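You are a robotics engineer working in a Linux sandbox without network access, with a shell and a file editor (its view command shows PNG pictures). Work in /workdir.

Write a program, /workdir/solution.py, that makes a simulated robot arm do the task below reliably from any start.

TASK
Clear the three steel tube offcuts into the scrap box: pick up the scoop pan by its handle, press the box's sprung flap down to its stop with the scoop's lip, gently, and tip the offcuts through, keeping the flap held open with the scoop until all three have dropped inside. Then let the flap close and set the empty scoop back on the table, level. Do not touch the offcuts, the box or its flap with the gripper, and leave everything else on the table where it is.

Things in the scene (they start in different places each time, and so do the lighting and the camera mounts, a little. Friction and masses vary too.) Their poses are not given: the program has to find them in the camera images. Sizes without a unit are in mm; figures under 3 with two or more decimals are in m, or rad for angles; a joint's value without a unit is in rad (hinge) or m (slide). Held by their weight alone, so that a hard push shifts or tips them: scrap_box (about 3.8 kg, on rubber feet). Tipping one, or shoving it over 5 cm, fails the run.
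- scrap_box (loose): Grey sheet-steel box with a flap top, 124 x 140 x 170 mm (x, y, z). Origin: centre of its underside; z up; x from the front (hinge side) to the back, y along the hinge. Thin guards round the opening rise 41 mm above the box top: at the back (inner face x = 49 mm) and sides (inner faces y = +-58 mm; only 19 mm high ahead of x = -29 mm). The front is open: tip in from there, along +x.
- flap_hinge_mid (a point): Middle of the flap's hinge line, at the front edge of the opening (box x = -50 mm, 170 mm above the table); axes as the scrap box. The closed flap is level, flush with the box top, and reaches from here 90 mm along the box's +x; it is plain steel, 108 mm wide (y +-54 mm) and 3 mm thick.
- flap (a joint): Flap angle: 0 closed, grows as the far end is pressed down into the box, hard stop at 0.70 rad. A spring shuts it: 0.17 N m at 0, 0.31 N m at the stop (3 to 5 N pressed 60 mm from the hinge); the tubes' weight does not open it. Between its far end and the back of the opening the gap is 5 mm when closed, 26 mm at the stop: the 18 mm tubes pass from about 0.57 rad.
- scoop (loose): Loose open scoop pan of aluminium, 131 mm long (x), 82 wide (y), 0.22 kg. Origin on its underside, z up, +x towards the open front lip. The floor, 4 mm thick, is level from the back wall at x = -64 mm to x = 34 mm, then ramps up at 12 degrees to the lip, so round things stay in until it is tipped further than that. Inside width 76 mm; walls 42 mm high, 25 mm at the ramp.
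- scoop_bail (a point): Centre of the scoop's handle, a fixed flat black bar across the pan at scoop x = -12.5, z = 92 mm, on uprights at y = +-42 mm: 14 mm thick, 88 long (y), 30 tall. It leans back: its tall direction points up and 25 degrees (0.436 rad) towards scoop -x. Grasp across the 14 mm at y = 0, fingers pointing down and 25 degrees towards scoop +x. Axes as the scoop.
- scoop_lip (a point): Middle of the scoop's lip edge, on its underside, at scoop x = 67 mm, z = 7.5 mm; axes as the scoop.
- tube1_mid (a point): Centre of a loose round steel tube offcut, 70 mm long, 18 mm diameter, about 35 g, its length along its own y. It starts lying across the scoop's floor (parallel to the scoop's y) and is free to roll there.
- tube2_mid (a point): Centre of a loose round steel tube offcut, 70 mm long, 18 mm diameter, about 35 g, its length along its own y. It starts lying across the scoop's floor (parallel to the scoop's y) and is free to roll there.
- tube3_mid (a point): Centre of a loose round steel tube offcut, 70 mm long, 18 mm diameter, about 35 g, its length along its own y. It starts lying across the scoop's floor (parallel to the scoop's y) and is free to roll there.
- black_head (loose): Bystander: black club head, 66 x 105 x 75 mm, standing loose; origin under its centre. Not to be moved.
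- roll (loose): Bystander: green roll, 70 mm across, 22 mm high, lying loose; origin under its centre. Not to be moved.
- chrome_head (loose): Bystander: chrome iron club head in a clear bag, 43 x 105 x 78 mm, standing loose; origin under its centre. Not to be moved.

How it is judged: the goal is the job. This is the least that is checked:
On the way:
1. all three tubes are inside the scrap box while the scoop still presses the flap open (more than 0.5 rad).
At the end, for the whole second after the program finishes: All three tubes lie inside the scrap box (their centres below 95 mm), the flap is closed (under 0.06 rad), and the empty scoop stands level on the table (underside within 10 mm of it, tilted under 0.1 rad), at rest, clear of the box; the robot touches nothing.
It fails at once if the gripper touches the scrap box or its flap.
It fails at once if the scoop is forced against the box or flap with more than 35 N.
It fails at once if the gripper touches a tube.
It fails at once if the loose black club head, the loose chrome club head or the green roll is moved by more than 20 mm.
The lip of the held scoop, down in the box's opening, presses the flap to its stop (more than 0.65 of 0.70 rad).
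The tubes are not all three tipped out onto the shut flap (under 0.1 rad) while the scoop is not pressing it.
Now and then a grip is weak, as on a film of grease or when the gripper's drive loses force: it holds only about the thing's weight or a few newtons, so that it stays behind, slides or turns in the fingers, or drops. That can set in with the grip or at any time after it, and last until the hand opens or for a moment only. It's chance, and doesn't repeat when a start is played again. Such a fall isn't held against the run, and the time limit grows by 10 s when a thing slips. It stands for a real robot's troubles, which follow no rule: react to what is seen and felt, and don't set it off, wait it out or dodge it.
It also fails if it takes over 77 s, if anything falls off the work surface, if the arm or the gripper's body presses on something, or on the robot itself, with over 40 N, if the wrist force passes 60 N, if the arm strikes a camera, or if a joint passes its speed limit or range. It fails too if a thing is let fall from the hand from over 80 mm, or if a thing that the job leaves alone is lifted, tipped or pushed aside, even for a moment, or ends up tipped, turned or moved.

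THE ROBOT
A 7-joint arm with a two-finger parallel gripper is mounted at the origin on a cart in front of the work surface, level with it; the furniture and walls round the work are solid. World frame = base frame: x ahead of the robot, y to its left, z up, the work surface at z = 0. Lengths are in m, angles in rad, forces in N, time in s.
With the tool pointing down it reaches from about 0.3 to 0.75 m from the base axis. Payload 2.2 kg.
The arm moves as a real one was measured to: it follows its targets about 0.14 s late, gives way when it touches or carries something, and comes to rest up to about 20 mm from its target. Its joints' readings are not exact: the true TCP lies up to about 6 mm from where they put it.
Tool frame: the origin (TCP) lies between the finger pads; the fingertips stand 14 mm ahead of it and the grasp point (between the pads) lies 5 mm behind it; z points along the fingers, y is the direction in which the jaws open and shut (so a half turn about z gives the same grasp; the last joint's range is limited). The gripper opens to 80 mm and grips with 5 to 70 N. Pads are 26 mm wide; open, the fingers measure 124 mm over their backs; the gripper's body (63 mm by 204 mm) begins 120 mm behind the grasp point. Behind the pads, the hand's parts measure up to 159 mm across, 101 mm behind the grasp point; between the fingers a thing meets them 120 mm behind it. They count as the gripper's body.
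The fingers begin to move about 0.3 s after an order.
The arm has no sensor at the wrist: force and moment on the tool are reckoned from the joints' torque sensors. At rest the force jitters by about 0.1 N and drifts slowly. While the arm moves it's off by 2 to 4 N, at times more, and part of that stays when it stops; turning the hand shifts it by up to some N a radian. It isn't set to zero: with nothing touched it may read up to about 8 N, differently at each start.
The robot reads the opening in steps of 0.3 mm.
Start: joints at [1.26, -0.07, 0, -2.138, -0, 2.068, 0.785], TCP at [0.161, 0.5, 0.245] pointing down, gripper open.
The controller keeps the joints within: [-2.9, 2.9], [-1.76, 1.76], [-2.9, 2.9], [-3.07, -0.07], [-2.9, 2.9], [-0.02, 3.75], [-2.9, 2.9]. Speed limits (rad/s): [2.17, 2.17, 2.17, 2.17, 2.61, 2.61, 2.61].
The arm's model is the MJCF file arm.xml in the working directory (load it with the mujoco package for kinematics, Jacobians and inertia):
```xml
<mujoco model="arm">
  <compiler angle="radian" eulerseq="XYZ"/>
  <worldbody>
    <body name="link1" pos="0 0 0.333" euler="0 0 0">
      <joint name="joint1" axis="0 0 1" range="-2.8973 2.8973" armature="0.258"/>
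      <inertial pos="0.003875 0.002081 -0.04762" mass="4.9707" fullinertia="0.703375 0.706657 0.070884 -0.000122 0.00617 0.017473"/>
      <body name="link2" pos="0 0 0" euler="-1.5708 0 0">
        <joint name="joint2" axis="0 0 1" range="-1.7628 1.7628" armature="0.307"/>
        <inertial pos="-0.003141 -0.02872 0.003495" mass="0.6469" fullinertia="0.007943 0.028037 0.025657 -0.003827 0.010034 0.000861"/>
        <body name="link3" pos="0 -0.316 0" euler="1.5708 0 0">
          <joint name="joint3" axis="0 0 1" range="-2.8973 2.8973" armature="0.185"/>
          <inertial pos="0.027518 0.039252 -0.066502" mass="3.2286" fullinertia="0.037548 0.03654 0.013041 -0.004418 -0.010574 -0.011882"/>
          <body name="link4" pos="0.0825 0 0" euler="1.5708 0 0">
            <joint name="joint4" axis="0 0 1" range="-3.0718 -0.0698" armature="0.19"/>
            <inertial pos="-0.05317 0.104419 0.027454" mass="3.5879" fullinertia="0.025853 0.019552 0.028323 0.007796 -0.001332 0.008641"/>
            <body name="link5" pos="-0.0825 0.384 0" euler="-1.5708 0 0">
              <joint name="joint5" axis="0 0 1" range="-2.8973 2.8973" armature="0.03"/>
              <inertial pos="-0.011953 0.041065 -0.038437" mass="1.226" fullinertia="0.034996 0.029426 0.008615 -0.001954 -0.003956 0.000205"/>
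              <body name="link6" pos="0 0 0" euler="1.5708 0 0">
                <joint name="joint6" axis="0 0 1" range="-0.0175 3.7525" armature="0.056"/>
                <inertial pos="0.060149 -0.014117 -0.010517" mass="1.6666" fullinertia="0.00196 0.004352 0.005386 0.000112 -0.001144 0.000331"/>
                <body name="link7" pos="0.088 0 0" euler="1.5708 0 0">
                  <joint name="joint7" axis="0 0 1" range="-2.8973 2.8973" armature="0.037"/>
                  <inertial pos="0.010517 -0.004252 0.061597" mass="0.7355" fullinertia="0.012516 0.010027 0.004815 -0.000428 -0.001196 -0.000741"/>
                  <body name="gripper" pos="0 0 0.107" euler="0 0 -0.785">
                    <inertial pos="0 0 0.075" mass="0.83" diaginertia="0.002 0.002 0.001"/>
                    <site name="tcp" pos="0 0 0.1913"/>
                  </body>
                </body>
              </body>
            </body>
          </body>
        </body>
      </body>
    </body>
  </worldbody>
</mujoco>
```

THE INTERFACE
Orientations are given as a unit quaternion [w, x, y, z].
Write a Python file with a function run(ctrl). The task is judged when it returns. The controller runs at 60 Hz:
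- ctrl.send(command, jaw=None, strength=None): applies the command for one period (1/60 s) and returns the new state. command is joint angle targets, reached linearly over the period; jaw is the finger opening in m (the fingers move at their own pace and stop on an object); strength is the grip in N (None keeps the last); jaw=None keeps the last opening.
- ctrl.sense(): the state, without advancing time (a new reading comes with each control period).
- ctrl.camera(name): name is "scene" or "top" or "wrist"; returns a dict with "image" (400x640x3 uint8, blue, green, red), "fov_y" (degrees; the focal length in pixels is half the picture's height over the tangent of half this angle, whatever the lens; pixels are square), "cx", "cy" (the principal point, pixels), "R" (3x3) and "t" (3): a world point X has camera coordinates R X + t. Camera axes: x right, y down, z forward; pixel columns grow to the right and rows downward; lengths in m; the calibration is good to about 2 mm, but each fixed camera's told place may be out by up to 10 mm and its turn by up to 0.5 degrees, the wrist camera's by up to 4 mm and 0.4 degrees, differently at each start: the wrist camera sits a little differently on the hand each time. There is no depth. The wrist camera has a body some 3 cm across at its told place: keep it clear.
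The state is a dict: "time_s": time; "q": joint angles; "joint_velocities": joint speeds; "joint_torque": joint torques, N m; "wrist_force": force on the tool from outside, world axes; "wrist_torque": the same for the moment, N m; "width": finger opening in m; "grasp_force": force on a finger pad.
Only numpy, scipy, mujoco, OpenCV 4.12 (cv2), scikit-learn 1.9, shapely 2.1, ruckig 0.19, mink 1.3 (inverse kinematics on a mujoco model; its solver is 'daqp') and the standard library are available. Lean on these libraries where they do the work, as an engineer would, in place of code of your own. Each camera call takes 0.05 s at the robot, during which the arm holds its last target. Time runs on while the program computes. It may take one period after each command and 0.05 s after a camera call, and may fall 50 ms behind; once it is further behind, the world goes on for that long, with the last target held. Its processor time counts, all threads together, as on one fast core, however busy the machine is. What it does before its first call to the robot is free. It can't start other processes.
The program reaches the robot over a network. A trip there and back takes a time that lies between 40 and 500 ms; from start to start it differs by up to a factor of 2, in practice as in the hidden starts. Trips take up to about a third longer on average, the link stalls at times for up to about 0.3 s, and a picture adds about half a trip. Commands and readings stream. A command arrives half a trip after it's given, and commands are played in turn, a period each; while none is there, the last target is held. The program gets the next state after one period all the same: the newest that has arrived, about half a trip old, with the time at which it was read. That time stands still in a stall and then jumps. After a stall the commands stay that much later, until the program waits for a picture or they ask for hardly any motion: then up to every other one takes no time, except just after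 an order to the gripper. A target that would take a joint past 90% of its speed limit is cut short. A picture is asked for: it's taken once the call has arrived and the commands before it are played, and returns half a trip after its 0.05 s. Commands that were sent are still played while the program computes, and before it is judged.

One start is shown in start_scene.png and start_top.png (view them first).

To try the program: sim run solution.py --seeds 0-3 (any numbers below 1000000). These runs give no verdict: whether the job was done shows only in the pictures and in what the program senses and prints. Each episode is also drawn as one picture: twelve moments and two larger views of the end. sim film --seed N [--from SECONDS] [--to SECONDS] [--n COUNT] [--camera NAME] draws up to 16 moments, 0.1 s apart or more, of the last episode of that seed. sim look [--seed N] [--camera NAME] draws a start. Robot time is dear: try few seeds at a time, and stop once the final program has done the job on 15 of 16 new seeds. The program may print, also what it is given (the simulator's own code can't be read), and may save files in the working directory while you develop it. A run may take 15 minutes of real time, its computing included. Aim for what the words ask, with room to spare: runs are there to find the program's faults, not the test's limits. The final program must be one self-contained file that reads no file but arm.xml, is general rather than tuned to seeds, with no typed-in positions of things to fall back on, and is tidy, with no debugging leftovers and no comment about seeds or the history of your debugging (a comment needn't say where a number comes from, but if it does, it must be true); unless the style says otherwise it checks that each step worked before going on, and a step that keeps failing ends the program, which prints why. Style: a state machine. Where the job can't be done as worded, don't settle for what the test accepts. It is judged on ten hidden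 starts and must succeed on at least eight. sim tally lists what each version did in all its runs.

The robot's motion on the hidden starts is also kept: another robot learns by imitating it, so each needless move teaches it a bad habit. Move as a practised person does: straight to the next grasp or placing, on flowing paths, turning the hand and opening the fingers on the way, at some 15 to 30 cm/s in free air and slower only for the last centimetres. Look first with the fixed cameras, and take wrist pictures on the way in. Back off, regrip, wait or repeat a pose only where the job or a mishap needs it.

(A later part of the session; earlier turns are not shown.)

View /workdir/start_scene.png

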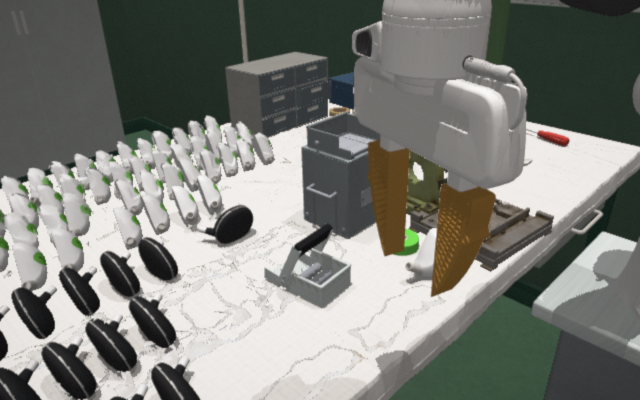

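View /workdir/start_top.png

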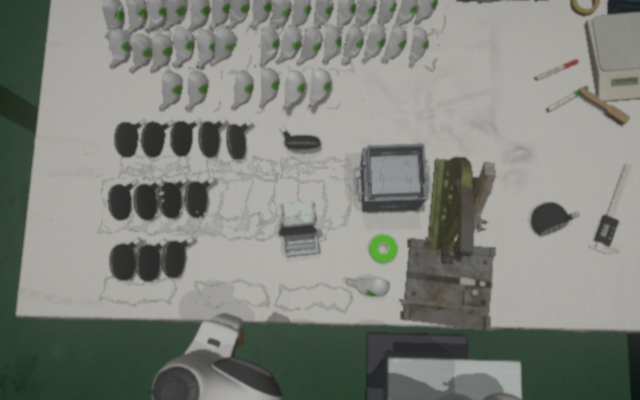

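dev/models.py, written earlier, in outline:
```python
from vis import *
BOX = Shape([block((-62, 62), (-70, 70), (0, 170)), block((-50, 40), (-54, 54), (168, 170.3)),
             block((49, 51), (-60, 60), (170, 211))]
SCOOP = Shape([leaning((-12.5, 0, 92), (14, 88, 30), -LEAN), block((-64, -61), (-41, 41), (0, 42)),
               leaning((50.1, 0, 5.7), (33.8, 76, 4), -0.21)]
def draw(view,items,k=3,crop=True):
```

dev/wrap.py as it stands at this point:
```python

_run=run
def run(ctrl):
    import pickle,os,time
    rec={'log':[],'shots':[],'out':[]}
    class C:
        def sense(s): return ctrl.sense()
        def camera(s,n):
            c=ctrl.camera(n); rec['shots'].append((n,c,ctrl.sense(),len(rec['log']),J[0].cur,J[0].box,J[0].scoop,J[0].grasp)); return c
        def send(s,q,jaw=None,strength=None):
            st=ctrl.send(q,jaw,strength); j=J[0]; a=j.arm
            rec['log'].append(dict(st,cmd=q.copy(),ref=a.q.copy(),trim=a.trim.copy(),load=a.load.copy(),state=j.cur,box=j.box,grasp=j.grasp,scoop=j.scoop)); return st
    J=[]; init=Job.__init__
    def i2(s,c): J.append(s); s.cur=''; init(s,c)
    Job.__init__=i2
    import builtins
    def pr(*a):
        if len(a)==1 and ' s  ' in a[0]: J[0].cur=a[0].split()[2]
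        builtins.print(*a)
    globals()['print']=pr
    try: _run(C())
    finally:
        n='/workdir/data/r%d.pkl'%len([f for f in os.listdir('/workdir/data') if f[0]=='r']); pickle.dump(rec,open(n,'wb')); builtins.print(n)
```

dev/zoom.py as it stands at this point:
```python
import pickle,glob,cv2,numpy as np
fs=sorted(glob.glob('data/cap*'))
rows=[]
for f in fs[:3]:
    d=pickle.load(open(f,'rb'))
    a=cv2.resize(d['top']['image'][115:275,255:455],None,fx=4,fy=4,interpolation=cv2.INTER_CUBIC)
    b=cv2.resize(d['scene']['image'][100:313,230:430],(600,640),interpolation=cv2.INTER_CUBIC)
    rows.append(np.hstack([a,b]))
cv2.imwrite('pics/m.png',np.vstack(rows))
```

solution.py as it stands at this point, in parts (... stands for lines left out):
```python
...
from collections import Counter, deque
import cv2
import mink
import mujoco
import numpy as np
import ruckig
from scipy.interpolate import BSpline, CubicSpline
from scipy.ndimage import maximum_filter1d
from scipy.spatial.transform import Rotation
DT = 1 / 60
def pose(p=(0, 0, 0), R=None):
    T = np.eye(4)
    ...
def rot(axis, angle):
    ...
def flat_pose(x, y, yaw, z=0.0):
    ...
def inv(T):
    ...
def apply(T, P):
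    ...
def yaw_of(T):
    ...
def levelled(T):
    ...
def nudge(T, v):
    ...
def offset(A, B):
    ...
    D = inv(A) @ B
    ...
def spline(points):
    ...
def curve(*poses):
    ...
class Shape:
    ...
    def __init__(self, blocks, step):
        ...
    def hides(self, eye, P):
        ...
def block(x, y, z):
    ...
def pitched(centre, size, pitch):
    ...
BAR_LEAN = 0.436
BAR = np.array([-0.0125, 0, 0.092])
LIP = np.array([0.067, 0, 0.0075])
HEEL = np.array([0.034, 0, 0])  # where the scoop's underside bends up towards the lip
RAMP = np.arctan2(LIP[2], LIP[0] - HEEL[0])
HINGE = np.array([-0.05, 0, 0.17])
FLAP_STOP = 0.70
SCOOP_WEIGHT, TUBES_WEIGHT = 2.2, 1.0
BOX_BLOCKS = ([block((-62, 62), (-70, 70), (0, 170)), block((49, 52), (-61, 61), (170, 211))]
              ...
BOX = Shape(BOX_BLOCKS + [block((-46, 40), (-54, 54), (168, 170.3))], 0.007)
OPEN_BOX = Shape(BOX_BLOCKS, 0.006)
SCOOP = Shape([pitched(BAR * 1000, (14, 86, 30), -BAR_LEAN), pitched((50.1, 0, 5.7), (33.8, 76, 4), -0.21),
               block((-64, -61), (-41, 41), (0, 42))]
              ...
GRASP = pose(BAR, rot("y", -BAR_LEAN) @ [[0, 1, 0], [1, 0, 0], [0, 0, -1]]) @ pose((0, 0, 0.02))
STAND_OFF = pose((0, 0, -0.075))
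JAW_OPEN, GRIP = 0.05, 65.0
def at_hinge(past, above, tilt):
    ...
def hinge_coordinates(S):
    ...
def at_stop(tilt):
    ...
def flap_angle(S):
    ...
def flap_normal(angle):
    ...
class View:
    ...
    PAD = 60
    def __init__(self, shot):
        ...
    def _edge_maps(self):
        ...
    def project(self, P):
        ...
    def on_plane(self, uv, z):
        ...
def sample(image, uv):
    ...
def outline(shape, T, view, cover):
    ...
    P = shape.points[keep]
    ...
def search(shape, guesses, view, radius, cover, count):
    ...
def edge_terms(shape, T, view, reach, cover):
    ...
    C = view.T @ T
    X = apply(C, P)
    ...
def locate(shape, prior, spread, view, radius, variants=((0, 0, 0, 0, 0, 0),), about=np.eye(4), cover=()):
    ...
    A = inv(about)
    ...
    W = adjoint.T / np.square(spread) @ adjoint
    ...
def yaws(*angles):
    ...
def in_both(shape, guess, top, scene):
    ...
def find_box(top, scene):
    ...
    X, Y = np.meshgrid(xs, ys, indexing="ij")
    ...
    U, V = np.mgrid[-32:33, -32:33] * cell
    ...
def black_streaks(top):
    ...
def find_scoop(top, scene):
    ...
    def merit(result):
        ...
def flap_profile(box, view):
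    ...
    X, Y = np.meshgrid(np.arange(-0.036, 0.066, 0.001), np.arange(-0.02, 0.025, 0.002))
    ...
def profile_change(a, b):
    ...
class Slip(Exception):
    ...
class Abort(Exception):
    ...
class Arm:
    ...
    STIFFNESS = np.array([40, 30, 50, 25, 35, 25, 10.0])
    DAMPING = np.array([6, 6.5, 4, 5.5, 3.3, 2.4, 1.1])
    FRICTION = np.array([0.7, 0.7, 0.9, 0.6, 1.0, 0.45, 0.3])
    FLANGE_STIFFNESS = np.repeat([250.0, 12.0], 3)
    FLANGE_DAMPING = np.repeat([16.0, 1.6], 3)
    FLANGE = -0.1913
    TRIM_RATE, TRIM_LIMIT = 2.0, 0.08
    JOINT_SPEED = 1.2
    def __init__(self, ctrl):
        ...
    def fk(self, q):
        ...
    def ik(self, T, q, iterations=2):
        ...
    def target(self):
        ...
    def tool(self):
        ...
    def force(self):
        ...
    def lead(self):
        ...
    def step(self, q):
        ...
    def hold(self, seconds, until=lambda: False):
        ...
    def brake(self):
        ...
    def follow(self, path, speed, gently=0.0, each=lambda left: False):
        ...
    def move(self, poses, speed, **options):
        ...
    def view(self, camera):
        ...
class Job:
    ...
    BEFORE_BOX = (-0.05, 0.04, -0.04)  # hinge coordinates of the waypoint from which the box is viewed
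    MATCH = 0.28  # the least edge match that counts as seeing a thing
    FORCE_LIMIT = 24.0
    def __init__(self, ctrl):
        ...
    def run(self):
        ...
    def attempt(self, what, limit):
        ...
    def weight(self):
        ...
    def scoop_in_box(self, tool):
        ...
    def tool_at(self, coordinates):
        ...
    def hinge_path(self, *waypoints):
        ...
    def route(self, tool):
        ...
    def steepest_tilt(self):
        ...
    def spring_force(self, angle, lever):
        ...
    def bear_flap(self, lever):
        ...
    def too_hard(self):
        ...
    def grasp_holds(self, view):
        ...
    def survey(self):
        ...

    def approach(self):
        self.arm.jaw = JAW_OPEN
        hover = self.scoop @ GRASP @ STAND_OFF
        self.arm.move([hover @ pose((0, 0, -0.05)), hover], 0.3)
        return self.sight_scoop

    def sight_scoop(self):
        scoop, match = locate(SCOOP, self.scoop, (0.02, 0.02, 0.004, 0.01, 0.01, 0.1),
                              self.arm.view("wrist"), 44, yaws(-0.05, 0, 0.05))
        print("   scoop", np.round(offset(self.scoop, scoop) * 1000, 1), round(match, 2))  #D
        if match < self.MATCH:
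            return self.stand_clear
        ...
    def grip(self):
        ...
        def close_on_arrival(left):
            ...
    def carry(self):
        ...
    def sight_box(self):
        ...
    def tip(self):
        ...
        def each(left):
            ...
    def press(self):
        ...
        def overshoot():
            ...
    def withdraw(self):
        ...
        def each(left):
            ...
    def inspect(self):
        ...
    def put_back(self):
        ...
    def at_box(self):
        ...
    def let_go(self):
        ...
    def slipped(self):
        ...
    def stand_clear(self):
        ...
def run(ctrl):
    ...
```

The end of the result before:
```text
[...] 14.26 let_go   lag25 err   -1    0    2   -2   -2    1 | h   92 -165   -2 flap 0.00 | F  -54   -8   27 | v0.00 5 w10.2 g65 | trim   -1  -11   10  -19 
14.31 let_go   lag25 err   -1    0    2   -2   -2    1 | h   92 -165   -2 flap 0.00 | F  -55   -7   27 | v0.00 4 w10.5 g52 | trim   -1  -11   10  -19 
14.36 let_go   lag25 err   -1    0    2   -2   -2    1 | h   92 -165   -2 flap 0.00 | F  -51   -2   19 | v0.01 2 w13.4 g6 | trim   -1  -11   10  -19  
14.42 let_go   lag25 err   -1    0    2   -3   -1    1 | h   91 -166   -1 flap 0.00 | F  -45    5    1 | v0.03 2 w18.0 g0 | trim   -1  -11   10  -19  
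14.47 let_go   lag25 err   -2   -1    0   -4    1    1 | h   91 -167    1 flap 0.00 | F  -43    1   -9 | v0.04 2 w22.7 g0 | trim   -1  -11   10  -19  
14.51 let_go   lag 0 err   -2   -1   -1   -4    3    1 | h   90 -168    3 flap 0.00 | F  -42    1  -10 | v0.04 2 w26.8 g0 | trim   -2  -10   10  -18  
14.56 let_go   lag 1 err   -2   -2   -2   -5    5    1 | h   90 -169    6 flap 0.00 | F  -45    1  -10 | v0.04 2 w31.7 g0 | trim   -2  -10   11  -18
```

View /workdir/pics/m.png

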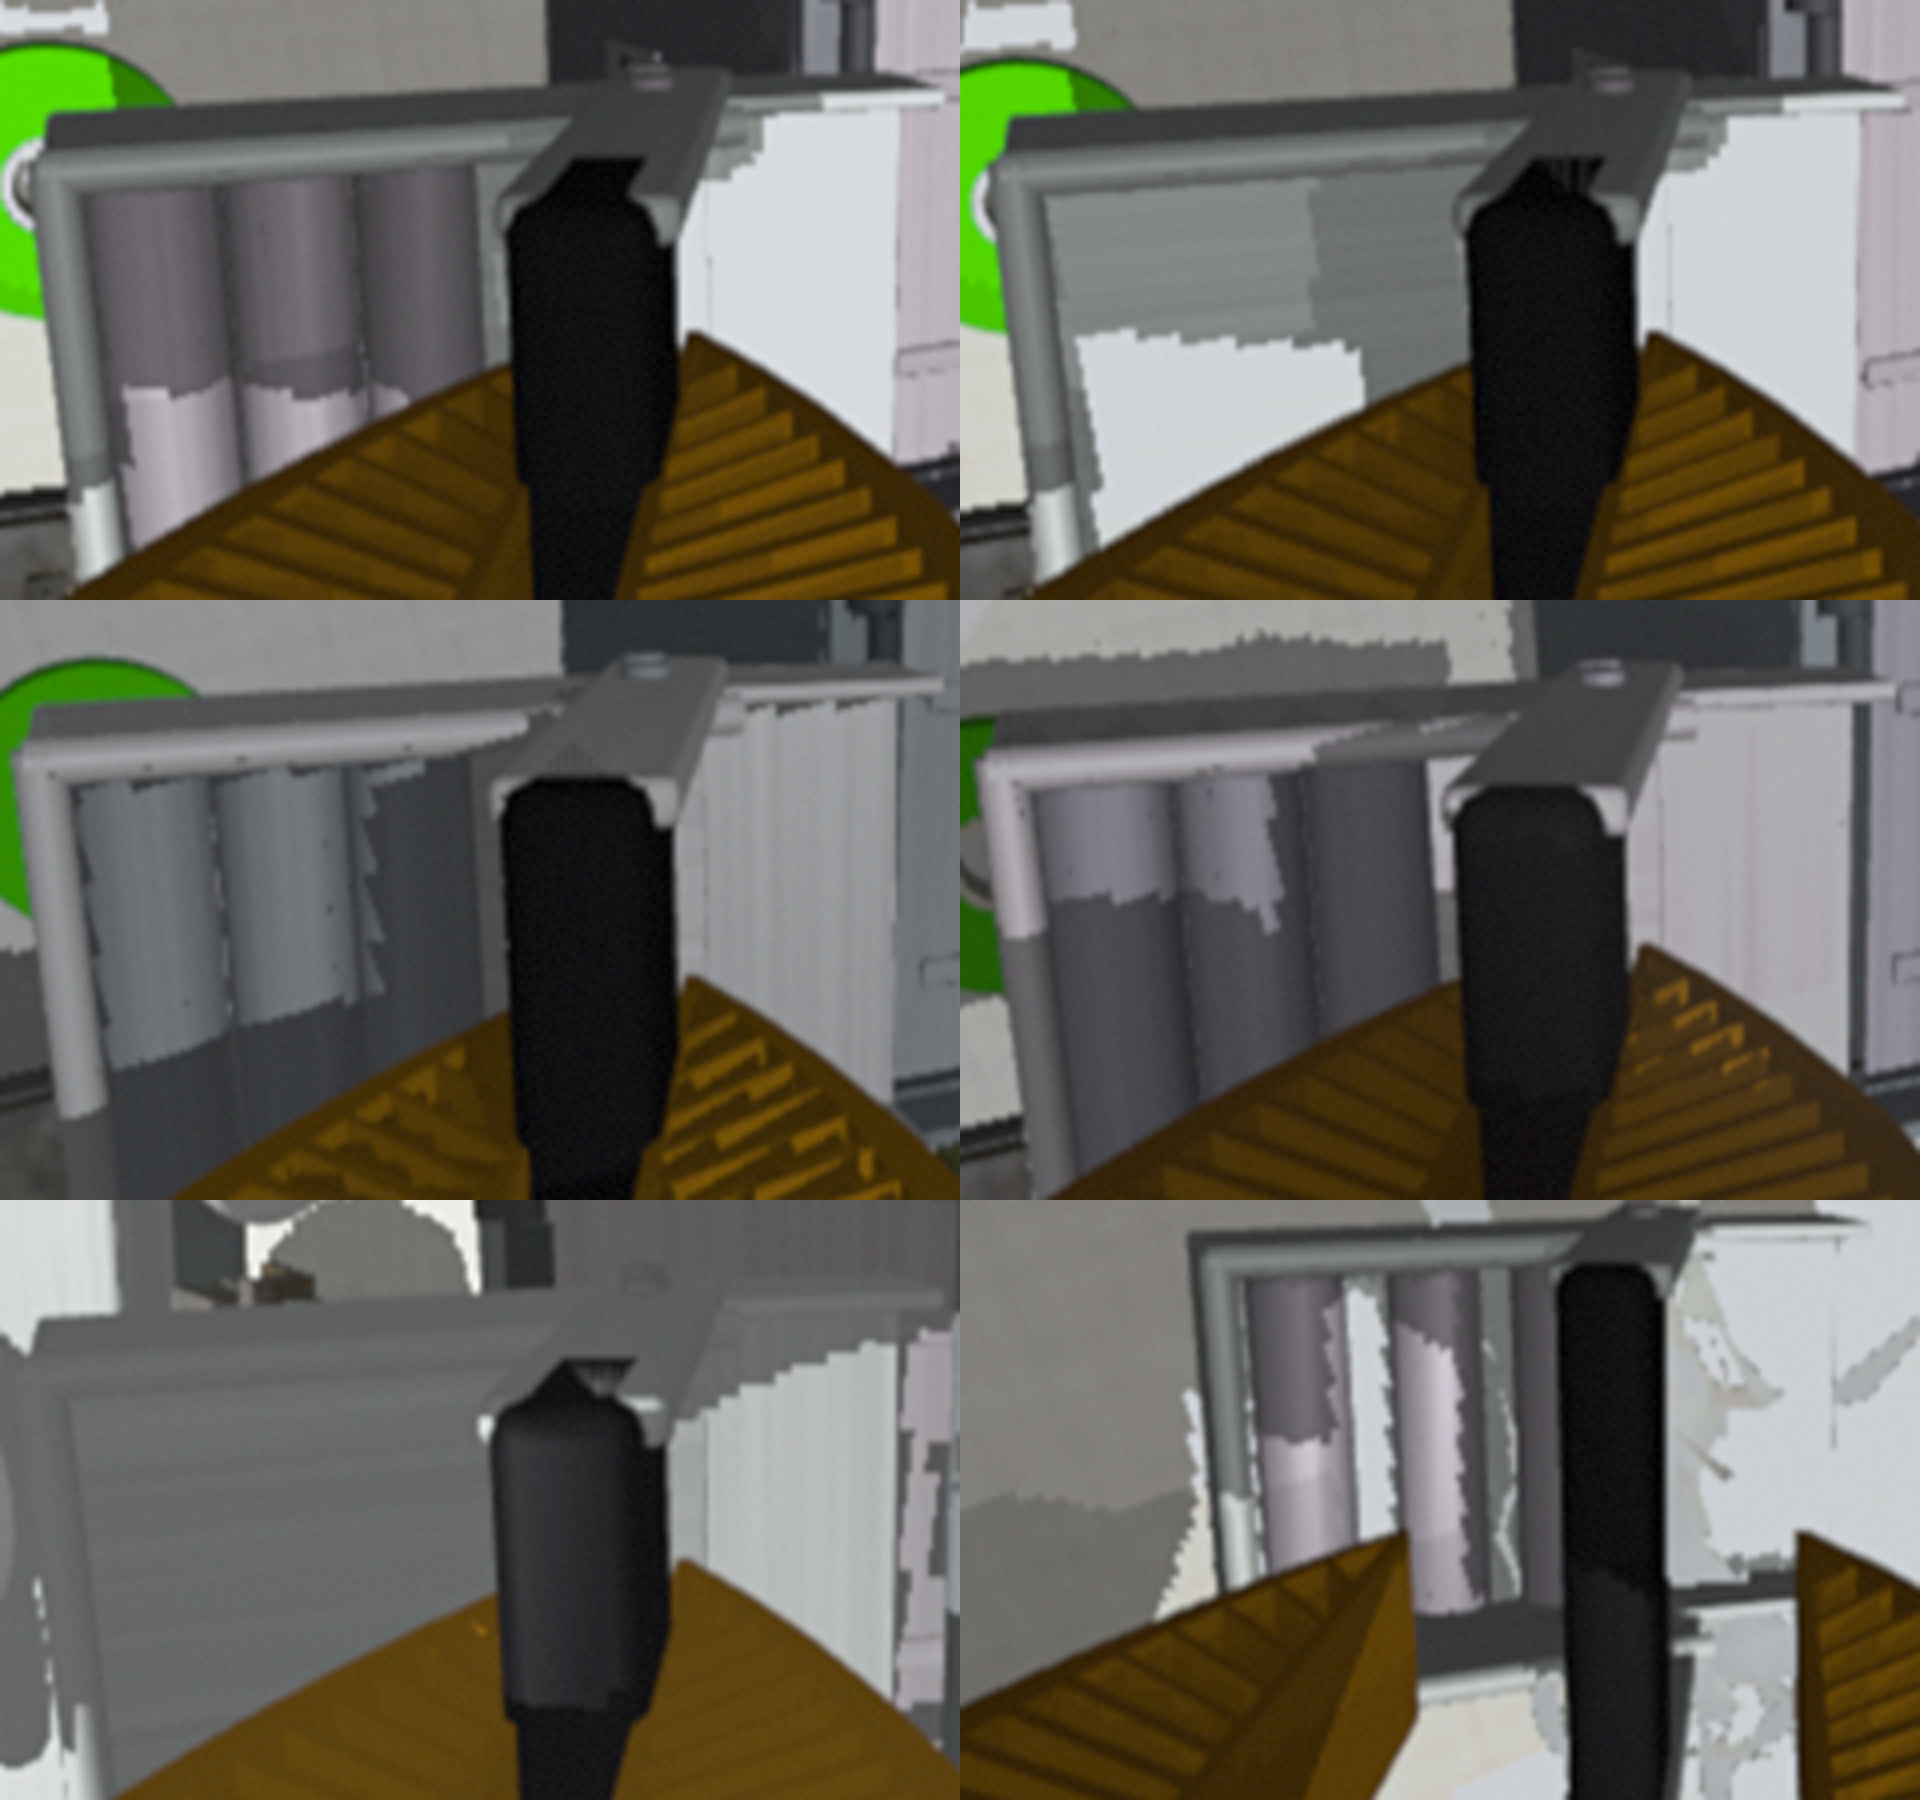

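```bash
cd /workdir; cat > dev/cal.py <<'E'
import sys,pickle; sys.path.insert(0,'.'); sys.path.insert(0,'dev')
import numpy as np,cv2
from models import draw,tile
from solution import *
class F:
    def sense(x): return dict(q=np.zeros(7),wrist_force=np.zeros(3))
A=Arm(F()); D=[]
for k in (1,2,3,4,5):
    r=pickle.load(open('data/r%d.pkl'%k,'rb')); L=r['log']
    for n,c,st,i,cur,box,scoop,grasp in r['shots']:
        if n!='wrist': continue
        if cur=='sight_scoop': D.append((k,cur,View(c),L[i+1]['scoop'] if i+1<len(L) else scoop))
        else:
            j=max(j for j in range(i) if L[j]['state']=='carry'); D.append((k,cur,View(c),A.fk(st['q'])@inv(L[j]['grasp'])))
def mk(p):
    up=rot('y',-BAR_LEAN)[:,2]
    return Shape([pitched(BAR*1000+up*p['bz'],(p['bt'],p['bl'],p['bh']),-BAR_LEAN), pitched((p['rx'],0,5.7),(33.8,76,4),-0.21),
      block((-64,-61),(-41,41),(0,p['r0'])), block((p['bo'],p['bi']),(-p['ro'],p['ro']),(p['r0'],p['r1']))]
      +[block((-61,34),(s*38,s*41),(0,p['r0'])) for s in(-1,1)]
      +[block((p['bi'],34),(s*p['ri'],s*p['ro']),(p['r0'],p['r1'])) for s in(-1,1)]
      +[block((34,p['wx']),(s*38,s*41),(p['w0'],p['w1'])) for s in(-1,1)]
      +[pitched(BAR*1000+up*(p['u1']+p['u0'])/2+(0,s*(p['uy']+40)/2,0),(p['uw'],p['uy']-40,p['u1']-p['u0']),-BAR_LEAN) for s in(-1,1)],0.004)
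p=dict(bz=0,bt=14,bl=84,bh=28,rx=50.1,r0=40.5,r1=43,bo=-64.7,bi=-60.3,ro=41.7,ri=37.3,wx=67,w0=4,w1=25,u1=13,u0=-85,uy=44,uw=16)
def refit(sh):
    out=[]
    for k,cur,v,T in D:
        if cur=='sight_scoop': out.append(locate(sh,T,(.005,.005,.003,.01,.01,.03),v,6))
        else: out.append(locate(sh,T,(.002,.002,.002,.004,.01,.004),v,6,about=GRASP))
    return out
def score(sh,Ts): 
    w=[edge_terms(sh,T,d[2],2.,())[2] for d,(T,_) in zip(D,Ts)]
    return np.mean([x.mean() for x in w])
if __name__=='__main__':
  print('old',np.mean([m for _,m in refit(SCOOP)]))
  for it in range(4):
    Ts=refit(mk(p)); print(it,np.mean([m for _,m in Ts]))
    for key in p:
        if key in('u0',): continue
        c=[(score(mk({**p,key:p[key]+d}),Ts),p[key]+d) for d in(-1,-.4,0,.4,1)]
        p[key]=round(max(c)[1],1)
    print(p)
  sh=mk(p); Ts=refit(sh)
  cv2.imwrite('pics/m.png',tile([draw(D[i][2],[(sh,Ts[i][0])],5)[:800] for i in(0,1,6,-4,-5,-9)],2,(1000,620)))
E
OMP_NUM_THREADS=1 OPENBLAS_NUM_THREADS=1 python dev/cal.py
```

View /workdir/pics/m.png

```text
old 0.4245129019316739
0 0.512984596373294
{'bz': 0, 'bt': 13.6, 'bl': 85, 'bh': 27.6, 'rx': 50.5, 'r0': 39.5, 'r1': 42.6, 'bo': -65.1, 'bi': -60.3, 'ro': 41.7, 'ri': 37.3, 'wx': 66, 'w0': 3, 'w1': 26, 'u1': 12, 'u0': -85, 'uy': 44.4, 'uw': 17}
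1 0.5460328385378878
{'bz': -1, 'bt': 13.2, 'bl': 86, 'bh': 27.6, 'rx': 50.9, 'r0': 39.5, 'r1': 42.6, 'bo': -65.5, 'bi': -60.3, 'ro': 41.7, 'ri': 37.3, 'wx': 66, 'w0': 3, 'w1': 26.4, 'u1': 11.6, 'u0': -85, 'uy': 44.4, 'uw': 17.4}
2 0.5456020255002852
{'bz': -1, 'bt': 13.2, 'bl': 87, 'bh': 28.0, 'rx': 50.9, 'r0': 40.5, 'r1': 42.2, 'bo': -65.5, 'bi': -60.3, 'ro': 41.7, 'ri': 37.3, 'wx': 66, 'w0': 2.6, 'w1': 26.4, 'u1': 11.2, 'u0': -85, 'uy': 44.4, 'uw': 17.8}
3 0.5498481123563579
{'bz': -1, 'bt': 13.6, 'bl': 87.4, 'bh': 27.6, 'rx': 50.9, 'r0': 40.9, 'r1': 42.2, 'bo': -65.5, 'bi': -60.3, 'ro': 41.7, 'ri': 37.3, 'wx': 66, 'w0': 3.6, 'w1': 26.8, 'u1': 10.8, 'u0': -85, 'uy': 44.4, 'uw': 17.8}
```

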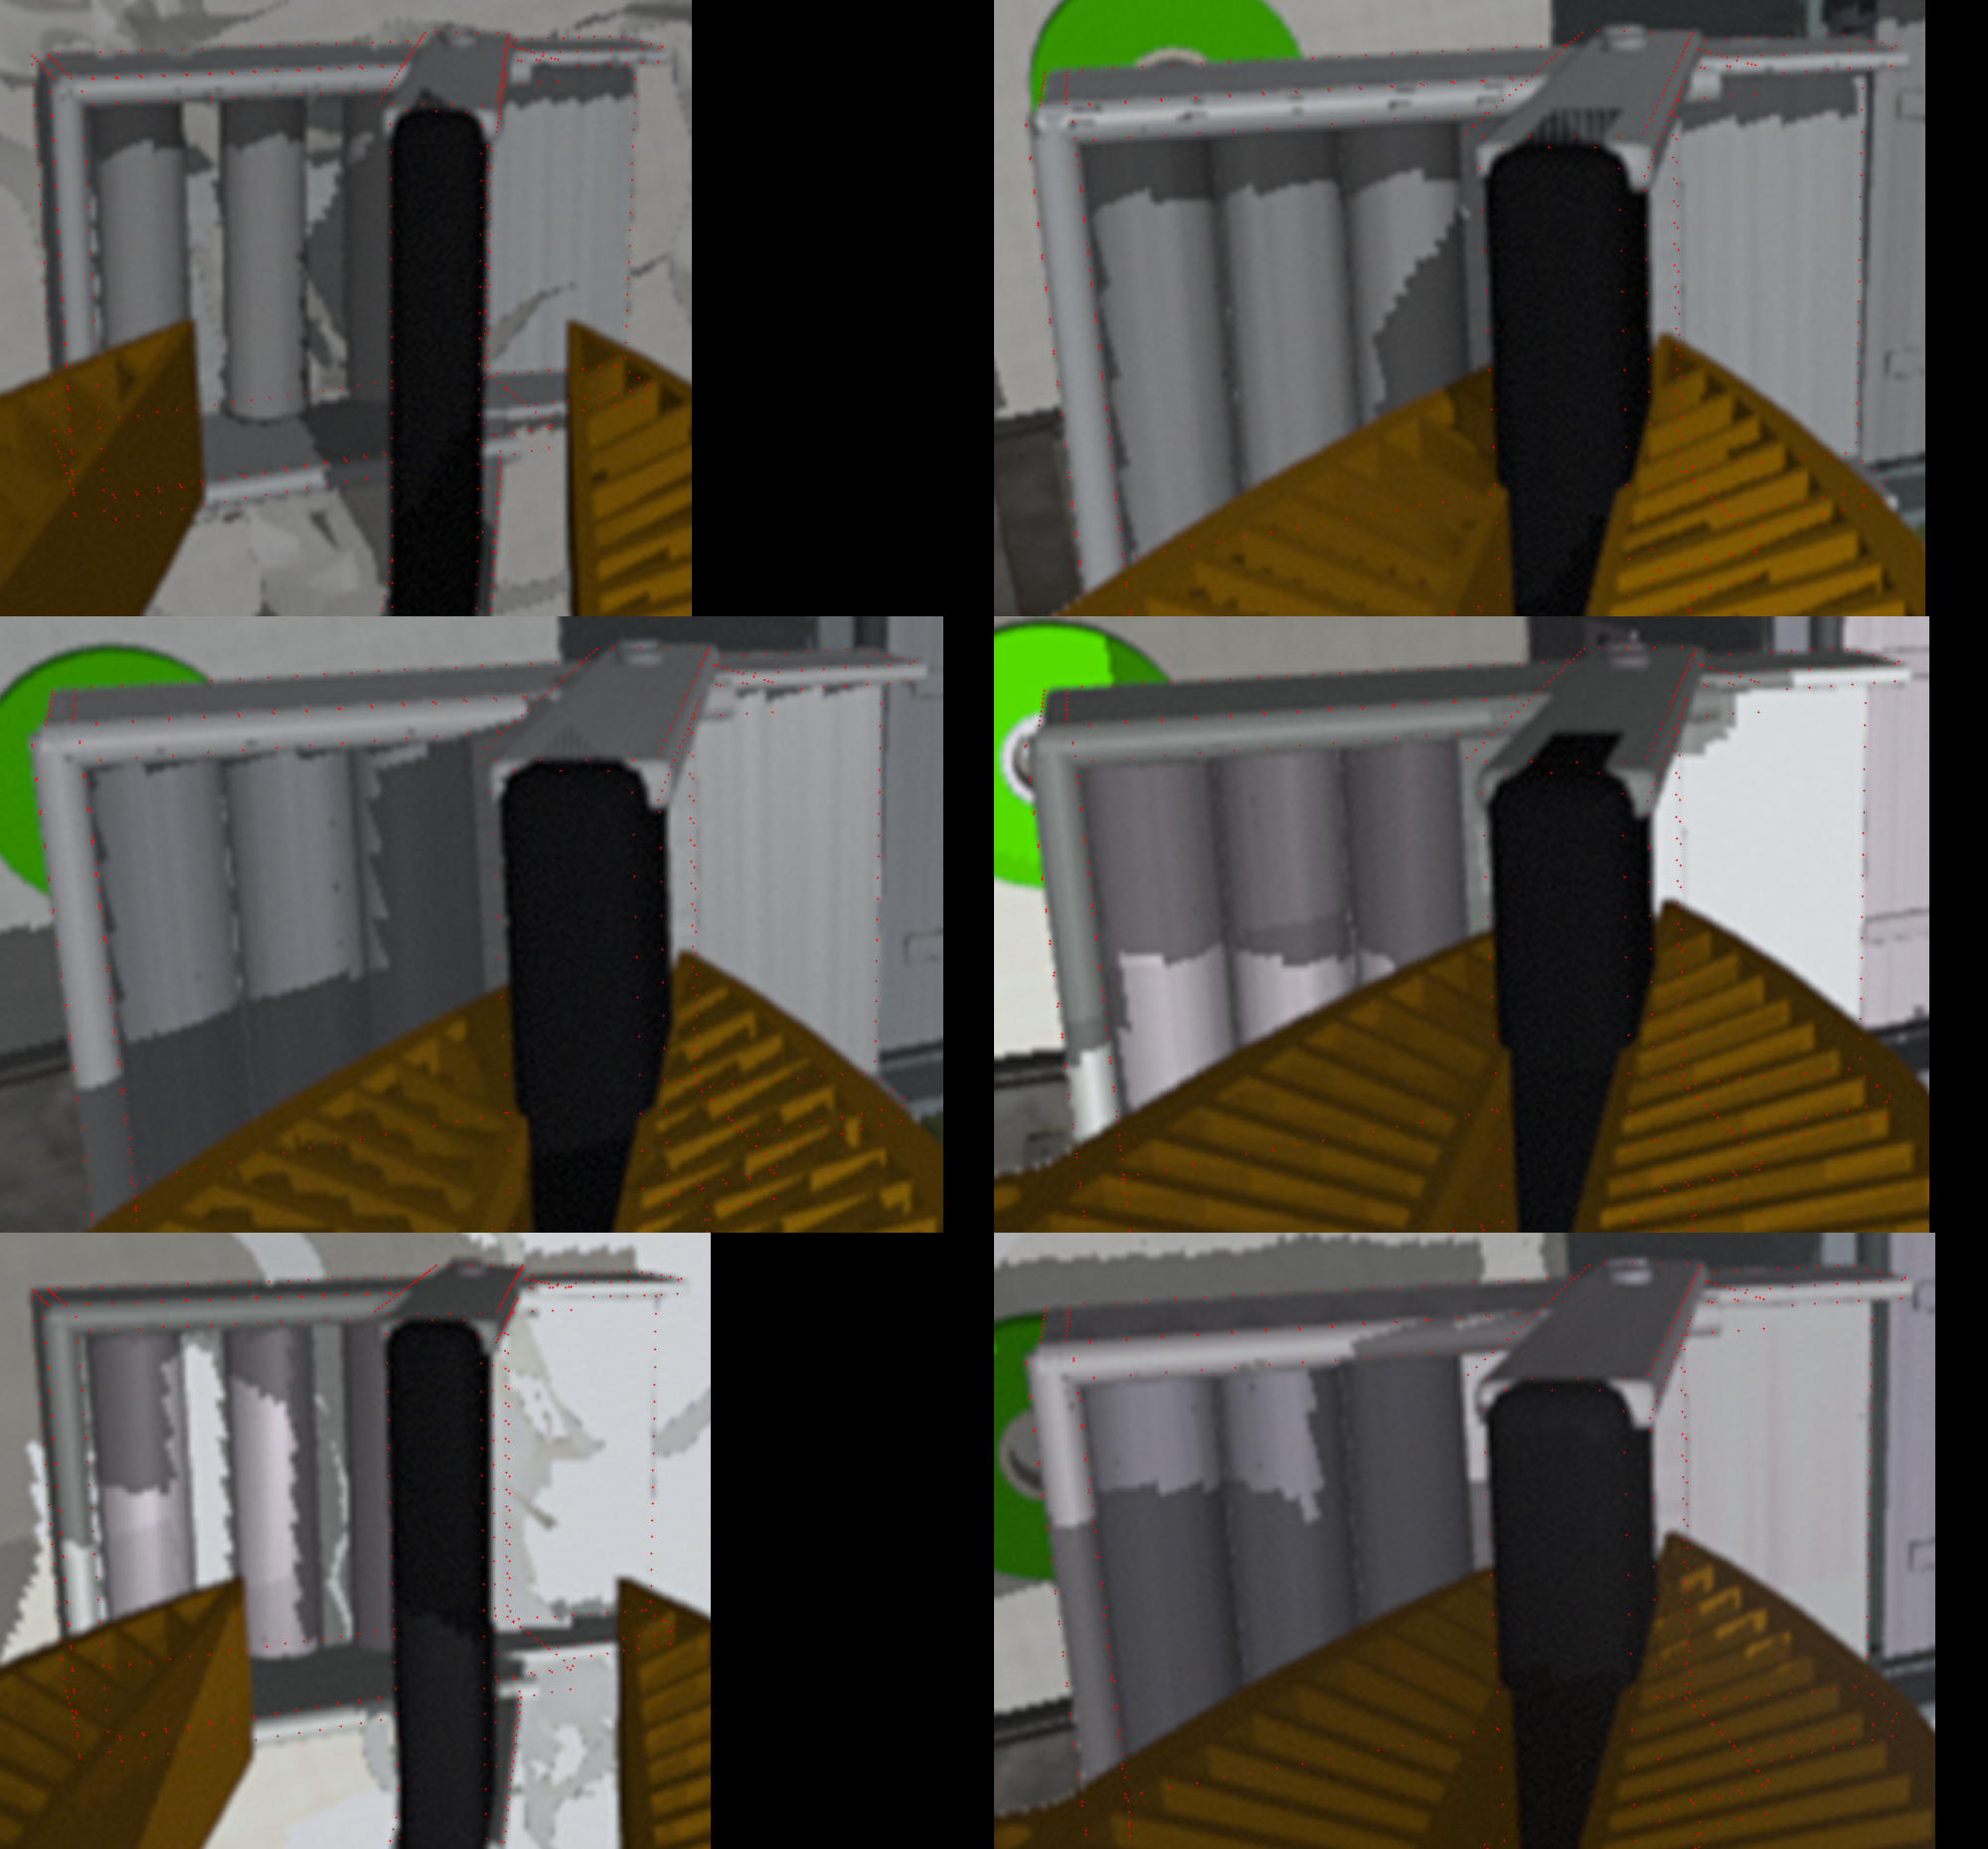

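```bash
cd /workdir; python - <<'E'
s=open('dev/cal.py').read()
s=s.replace("+(0,s*(p['uy']+40)/2,0)","+(p['ux'],s*(p['uy']+40)/2,0)").replace("p['u1']-p['u0']),-BAR_LEAN)","p['u1']-p['u0']),-BAR_LEAN+p['ua']*.02)")
import re
s=re.sub(r"p=dict\(.*\)\n","p=dict(bz=0,bt=13.5,bl=87,bh=28,rx=50.7,r0=40,r1=42.5,bo=-65.3,bi=-60.3,ro=41.7,ri=37.3,wx=66,w0=3.5,w1=26,u1=12,u0=-83,uy=44.4,uw=16,ux=1,ua=0)\n",s)
s=s.replace("for key in p:","for key in ('ux','ua','uw','uy','u1','bt','bo'):").replace("range(4)","range(3)")
open('dev/cal.py','w').write(s)
E
OMP_NUM_THREADS=1 OPENBLAS_NUM_THREADS=1 python dev/cal.py
cat > dev/slip.py <<'E'
exec(open('dev/cal.py').read().split("if __name__")[0])
import time
sh=mk(p)
for k,cur,v,T in D:
    if cur=='sight_scoop': continue
    out='%d %-9s'%(k,cur)
    for d in ([0]*6,[0,0,-.012,0,0,0],[0,0,-.025,0,0,0],[0,0,.012,0,0,0],[0,0,0,0,.12,0]):
        E=nudge(T@GRASP,np.array(d,float))@inv(GRASP)
        held,hm=locate(sh,E,(0.001, 0.002, 0.001, 0.004, 0.004, 0.004),v,6,about=GRASP)
        slides=[(0,0,z,0,0,0) for z in(-.012,0,.012,.024)]
        mv,mm=locate(sh,E,(.01,.003,.02,.005,.1,.005),v,40,slides,GRASP)
        o=offset(T@GRASP,mv@GRASP)*1000
        out+=' | %.2f %.2f %4.0f %4.0f %4.0f'%(hm,mm,o[0],o[2],o[4])
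    print(out)
E
OMP_NUM_THREADS=1 OPENBLAS_NUM_THREADS=1 python dev/slip.py
```

```text
old 0.4245129019316739
0 0.547970497332968
{'bz': 0, 'bt': 13.5, 'bl': 87, 'bh': 28, 'rx': 50.7, 'r0': 40, 'r1': 42.5, 'bo': -65.3, 'bi': -60.3, 'ro': 41.7, 'ri': 37.3, 'wx': 66, 'w0': 3.5, 'w1': 26, 'u1': 13, 'u0': -83, 'uy': 44.8, 'uw': 15.6, 'ux': 1.4, 'ua': 0}
1 0.5490748271224548
{'bz': 0, 'bt': 13.5, 'bl': 87, 'bh': 28, 'rx': 50.7, 'r0': 40, 'r1': 42.5, 'bo': -65.3, 'bi': -60.3, 'ro': 41.7, 'ri': 37.3, 'wx': 66, 'w0': 3.5, 'w1': 26, 'u1': 13, 'u0': -83, 'uy': 44.8, 'uw': 15.6, 'ux': 1.4, 'ua': 0}
2 0.5490748271224548
{'bz': 0, 'bt': 13.5, 'bl': 87, 'bh': 28, 'rx': 50.7, 'r0': 40, 'r1': 42.5, 'bo': -65.3, 'bi': -60.3, 'ro': 41.7, 'ri': 37.3, 'wx': 66, 'w0': 3.5, 'w1': 26, 'u1': 13, 'u0': -83, 'uy': 44.8, 'uw': 15.6, 'ux': 1.4, 'ua': 0}
1 sight_box | 0.63 0.65   -0   -1   -3 | 0.48 0.65   -0   -1   -3 | 0.27 0.65   -0   -1   -5 | 0.46 0.65   -0   -1   -3 | 0.36 0.44   -6    0   95
1 press     | 0.50 0.53    1   -4  -12 | 0.38 0.53    1   -4  -12 | 0.24 0.53    1   -4  -12 | 0.39 0.53    1   -4  -12 | 0.30 0.37   -6   -1   96
1 inspect   | 0.61 0.63   -0   -1   -2 | 0.48 0.63   -0   -1   -3 | 0.23 0.64   -0   -1   -2 | 0.43 0.63   -0   -1   -2 | 0.33 0.43   -6   -1   87
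2 sight_box | 0.56 0.59    1   -1   -2 | 0.41 0.59    1   -1   -2 | 0.22 0.59    1   -1   -2 | 0.48 0.58    1   -1   -2 | 0.32 0.40   -5   -0  101
2 sight_box | 0.60 0.59   -0    1    0 | 0.48 0.60    0   -1   -0 | 0.23 0.60    0   -1   -1 | 0.48 0.59   -0    2    1 | 0.32 0.43   -6    2  105
2 press     | 0.37 0.43   -2   13   -1 | 0.25 0.42   -1   12   -1 | 0.24 0.41    0    3   -7 | 0.38 0.43   -2   14   -1 | 0.21 0.30   -2    8   84
2 inspect   | 0.54 0.55    0   -1    2 | 0.46 0.56    0   -1    1 | 0.20 0.57    0   -1    1 | 0.44 0.55    0   -0    2 | 0.31 0.39   -1   -1   85
2 sight_box | 0.58 0.58   -0    2    2 | 0.42 0.58   -0    1    2 | 0.24 0.58   -0    1    2 | 0.45 0.57   -0    2    2 | 0.32 0.42   -6    2  108
2 press     | 0.42 0.45   -1   11   -4 | 0.27 0.44    0    3   -7 | 0.25 0.43    0   -0   -5 | 0.44 0.45   -2   12   -4 | 0.23 0.30   -7   11   98
2 inspect   | 0.59 0.59   -0    1    1 | 0.43 0.60   -0    1    0 | 0.23 0.60   -0    1    0 | 0.47 0.59   -0    2    0 | 0.30 0.43   -5    2   98
3 sight_box | 0.47 0.52    0   -2    3 | 0.43 0.52    0   -2    3 | 0.22 0.53    0   -2    3 | 0.35 0.52   -0   -2    3 | 0.29 0.35   -5   -1  103
3 press     | 0.37 0.40   -1   -1    9 | 0.31 0.39   -1   -2    9 | 0.18 0.40   -0   -2   -1 | 0.17 0.40   -1   -1   10 | 0.21 0.28   -6   -2  102
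3 inspect   | 0.49 0.51   -0   -2   -2 | 0.42 0.51   -0   -2   -2 | 0.20 0.51   -0   -2   -1 | 0.32 0.51   -0   -2   -1 | 0.28 0.35   -6   -1  106
4 sight_box | 0.62 0.62    0   -1   -2 | 0.43 0.62    0   -1   -2 | 0.26 0.62    0   -1   -1 | 0.48 0.62    0   -0   -2 | 0.36 0.41   -5    1   99
4 press     | 0.56 0.57   -0    1   -3 | 0.37 0.57   -0    1   -3 | 0.24 0.56    0   -2   -5 | 0.42 0.57   -0    2   -3 | 0.35 0.39   -2   -0   96
4 inspect   | 0.60 0.62   -0    1   -4 | 0.44 0.62   -0    1   -4 | 0.25 0.62   -0    1   -4 | 0.45 0.62   -0    2   -4 | 0.36 0.42   -1    1   77
5 sight_box | 0.60 0.60   -0    0    0 | 0.45 0.60   -0    0    0 | 0.24 0.61    0   -0   -0 | 0.50 0.60   -0    1    0 | 0.33 0.43   -6    7   92
5 press     | 0.60 0.60   -0    1   -5 | 0.50 0.60   -0    1   -5 | 0.30 0.65    0   -3   -5 | 0.47 0.61   -0    1   -4 | 0.37 0.40   -2   -0  111
5 inspect   | 0.54 0.58   -0    2   -6 | 0.44 0.59   -0    1   -7 | 0.24 0.59   -0    1   -7 | 0.44 0.58   -0    2   -6 | 0.34 0.40   -7    9  100
```

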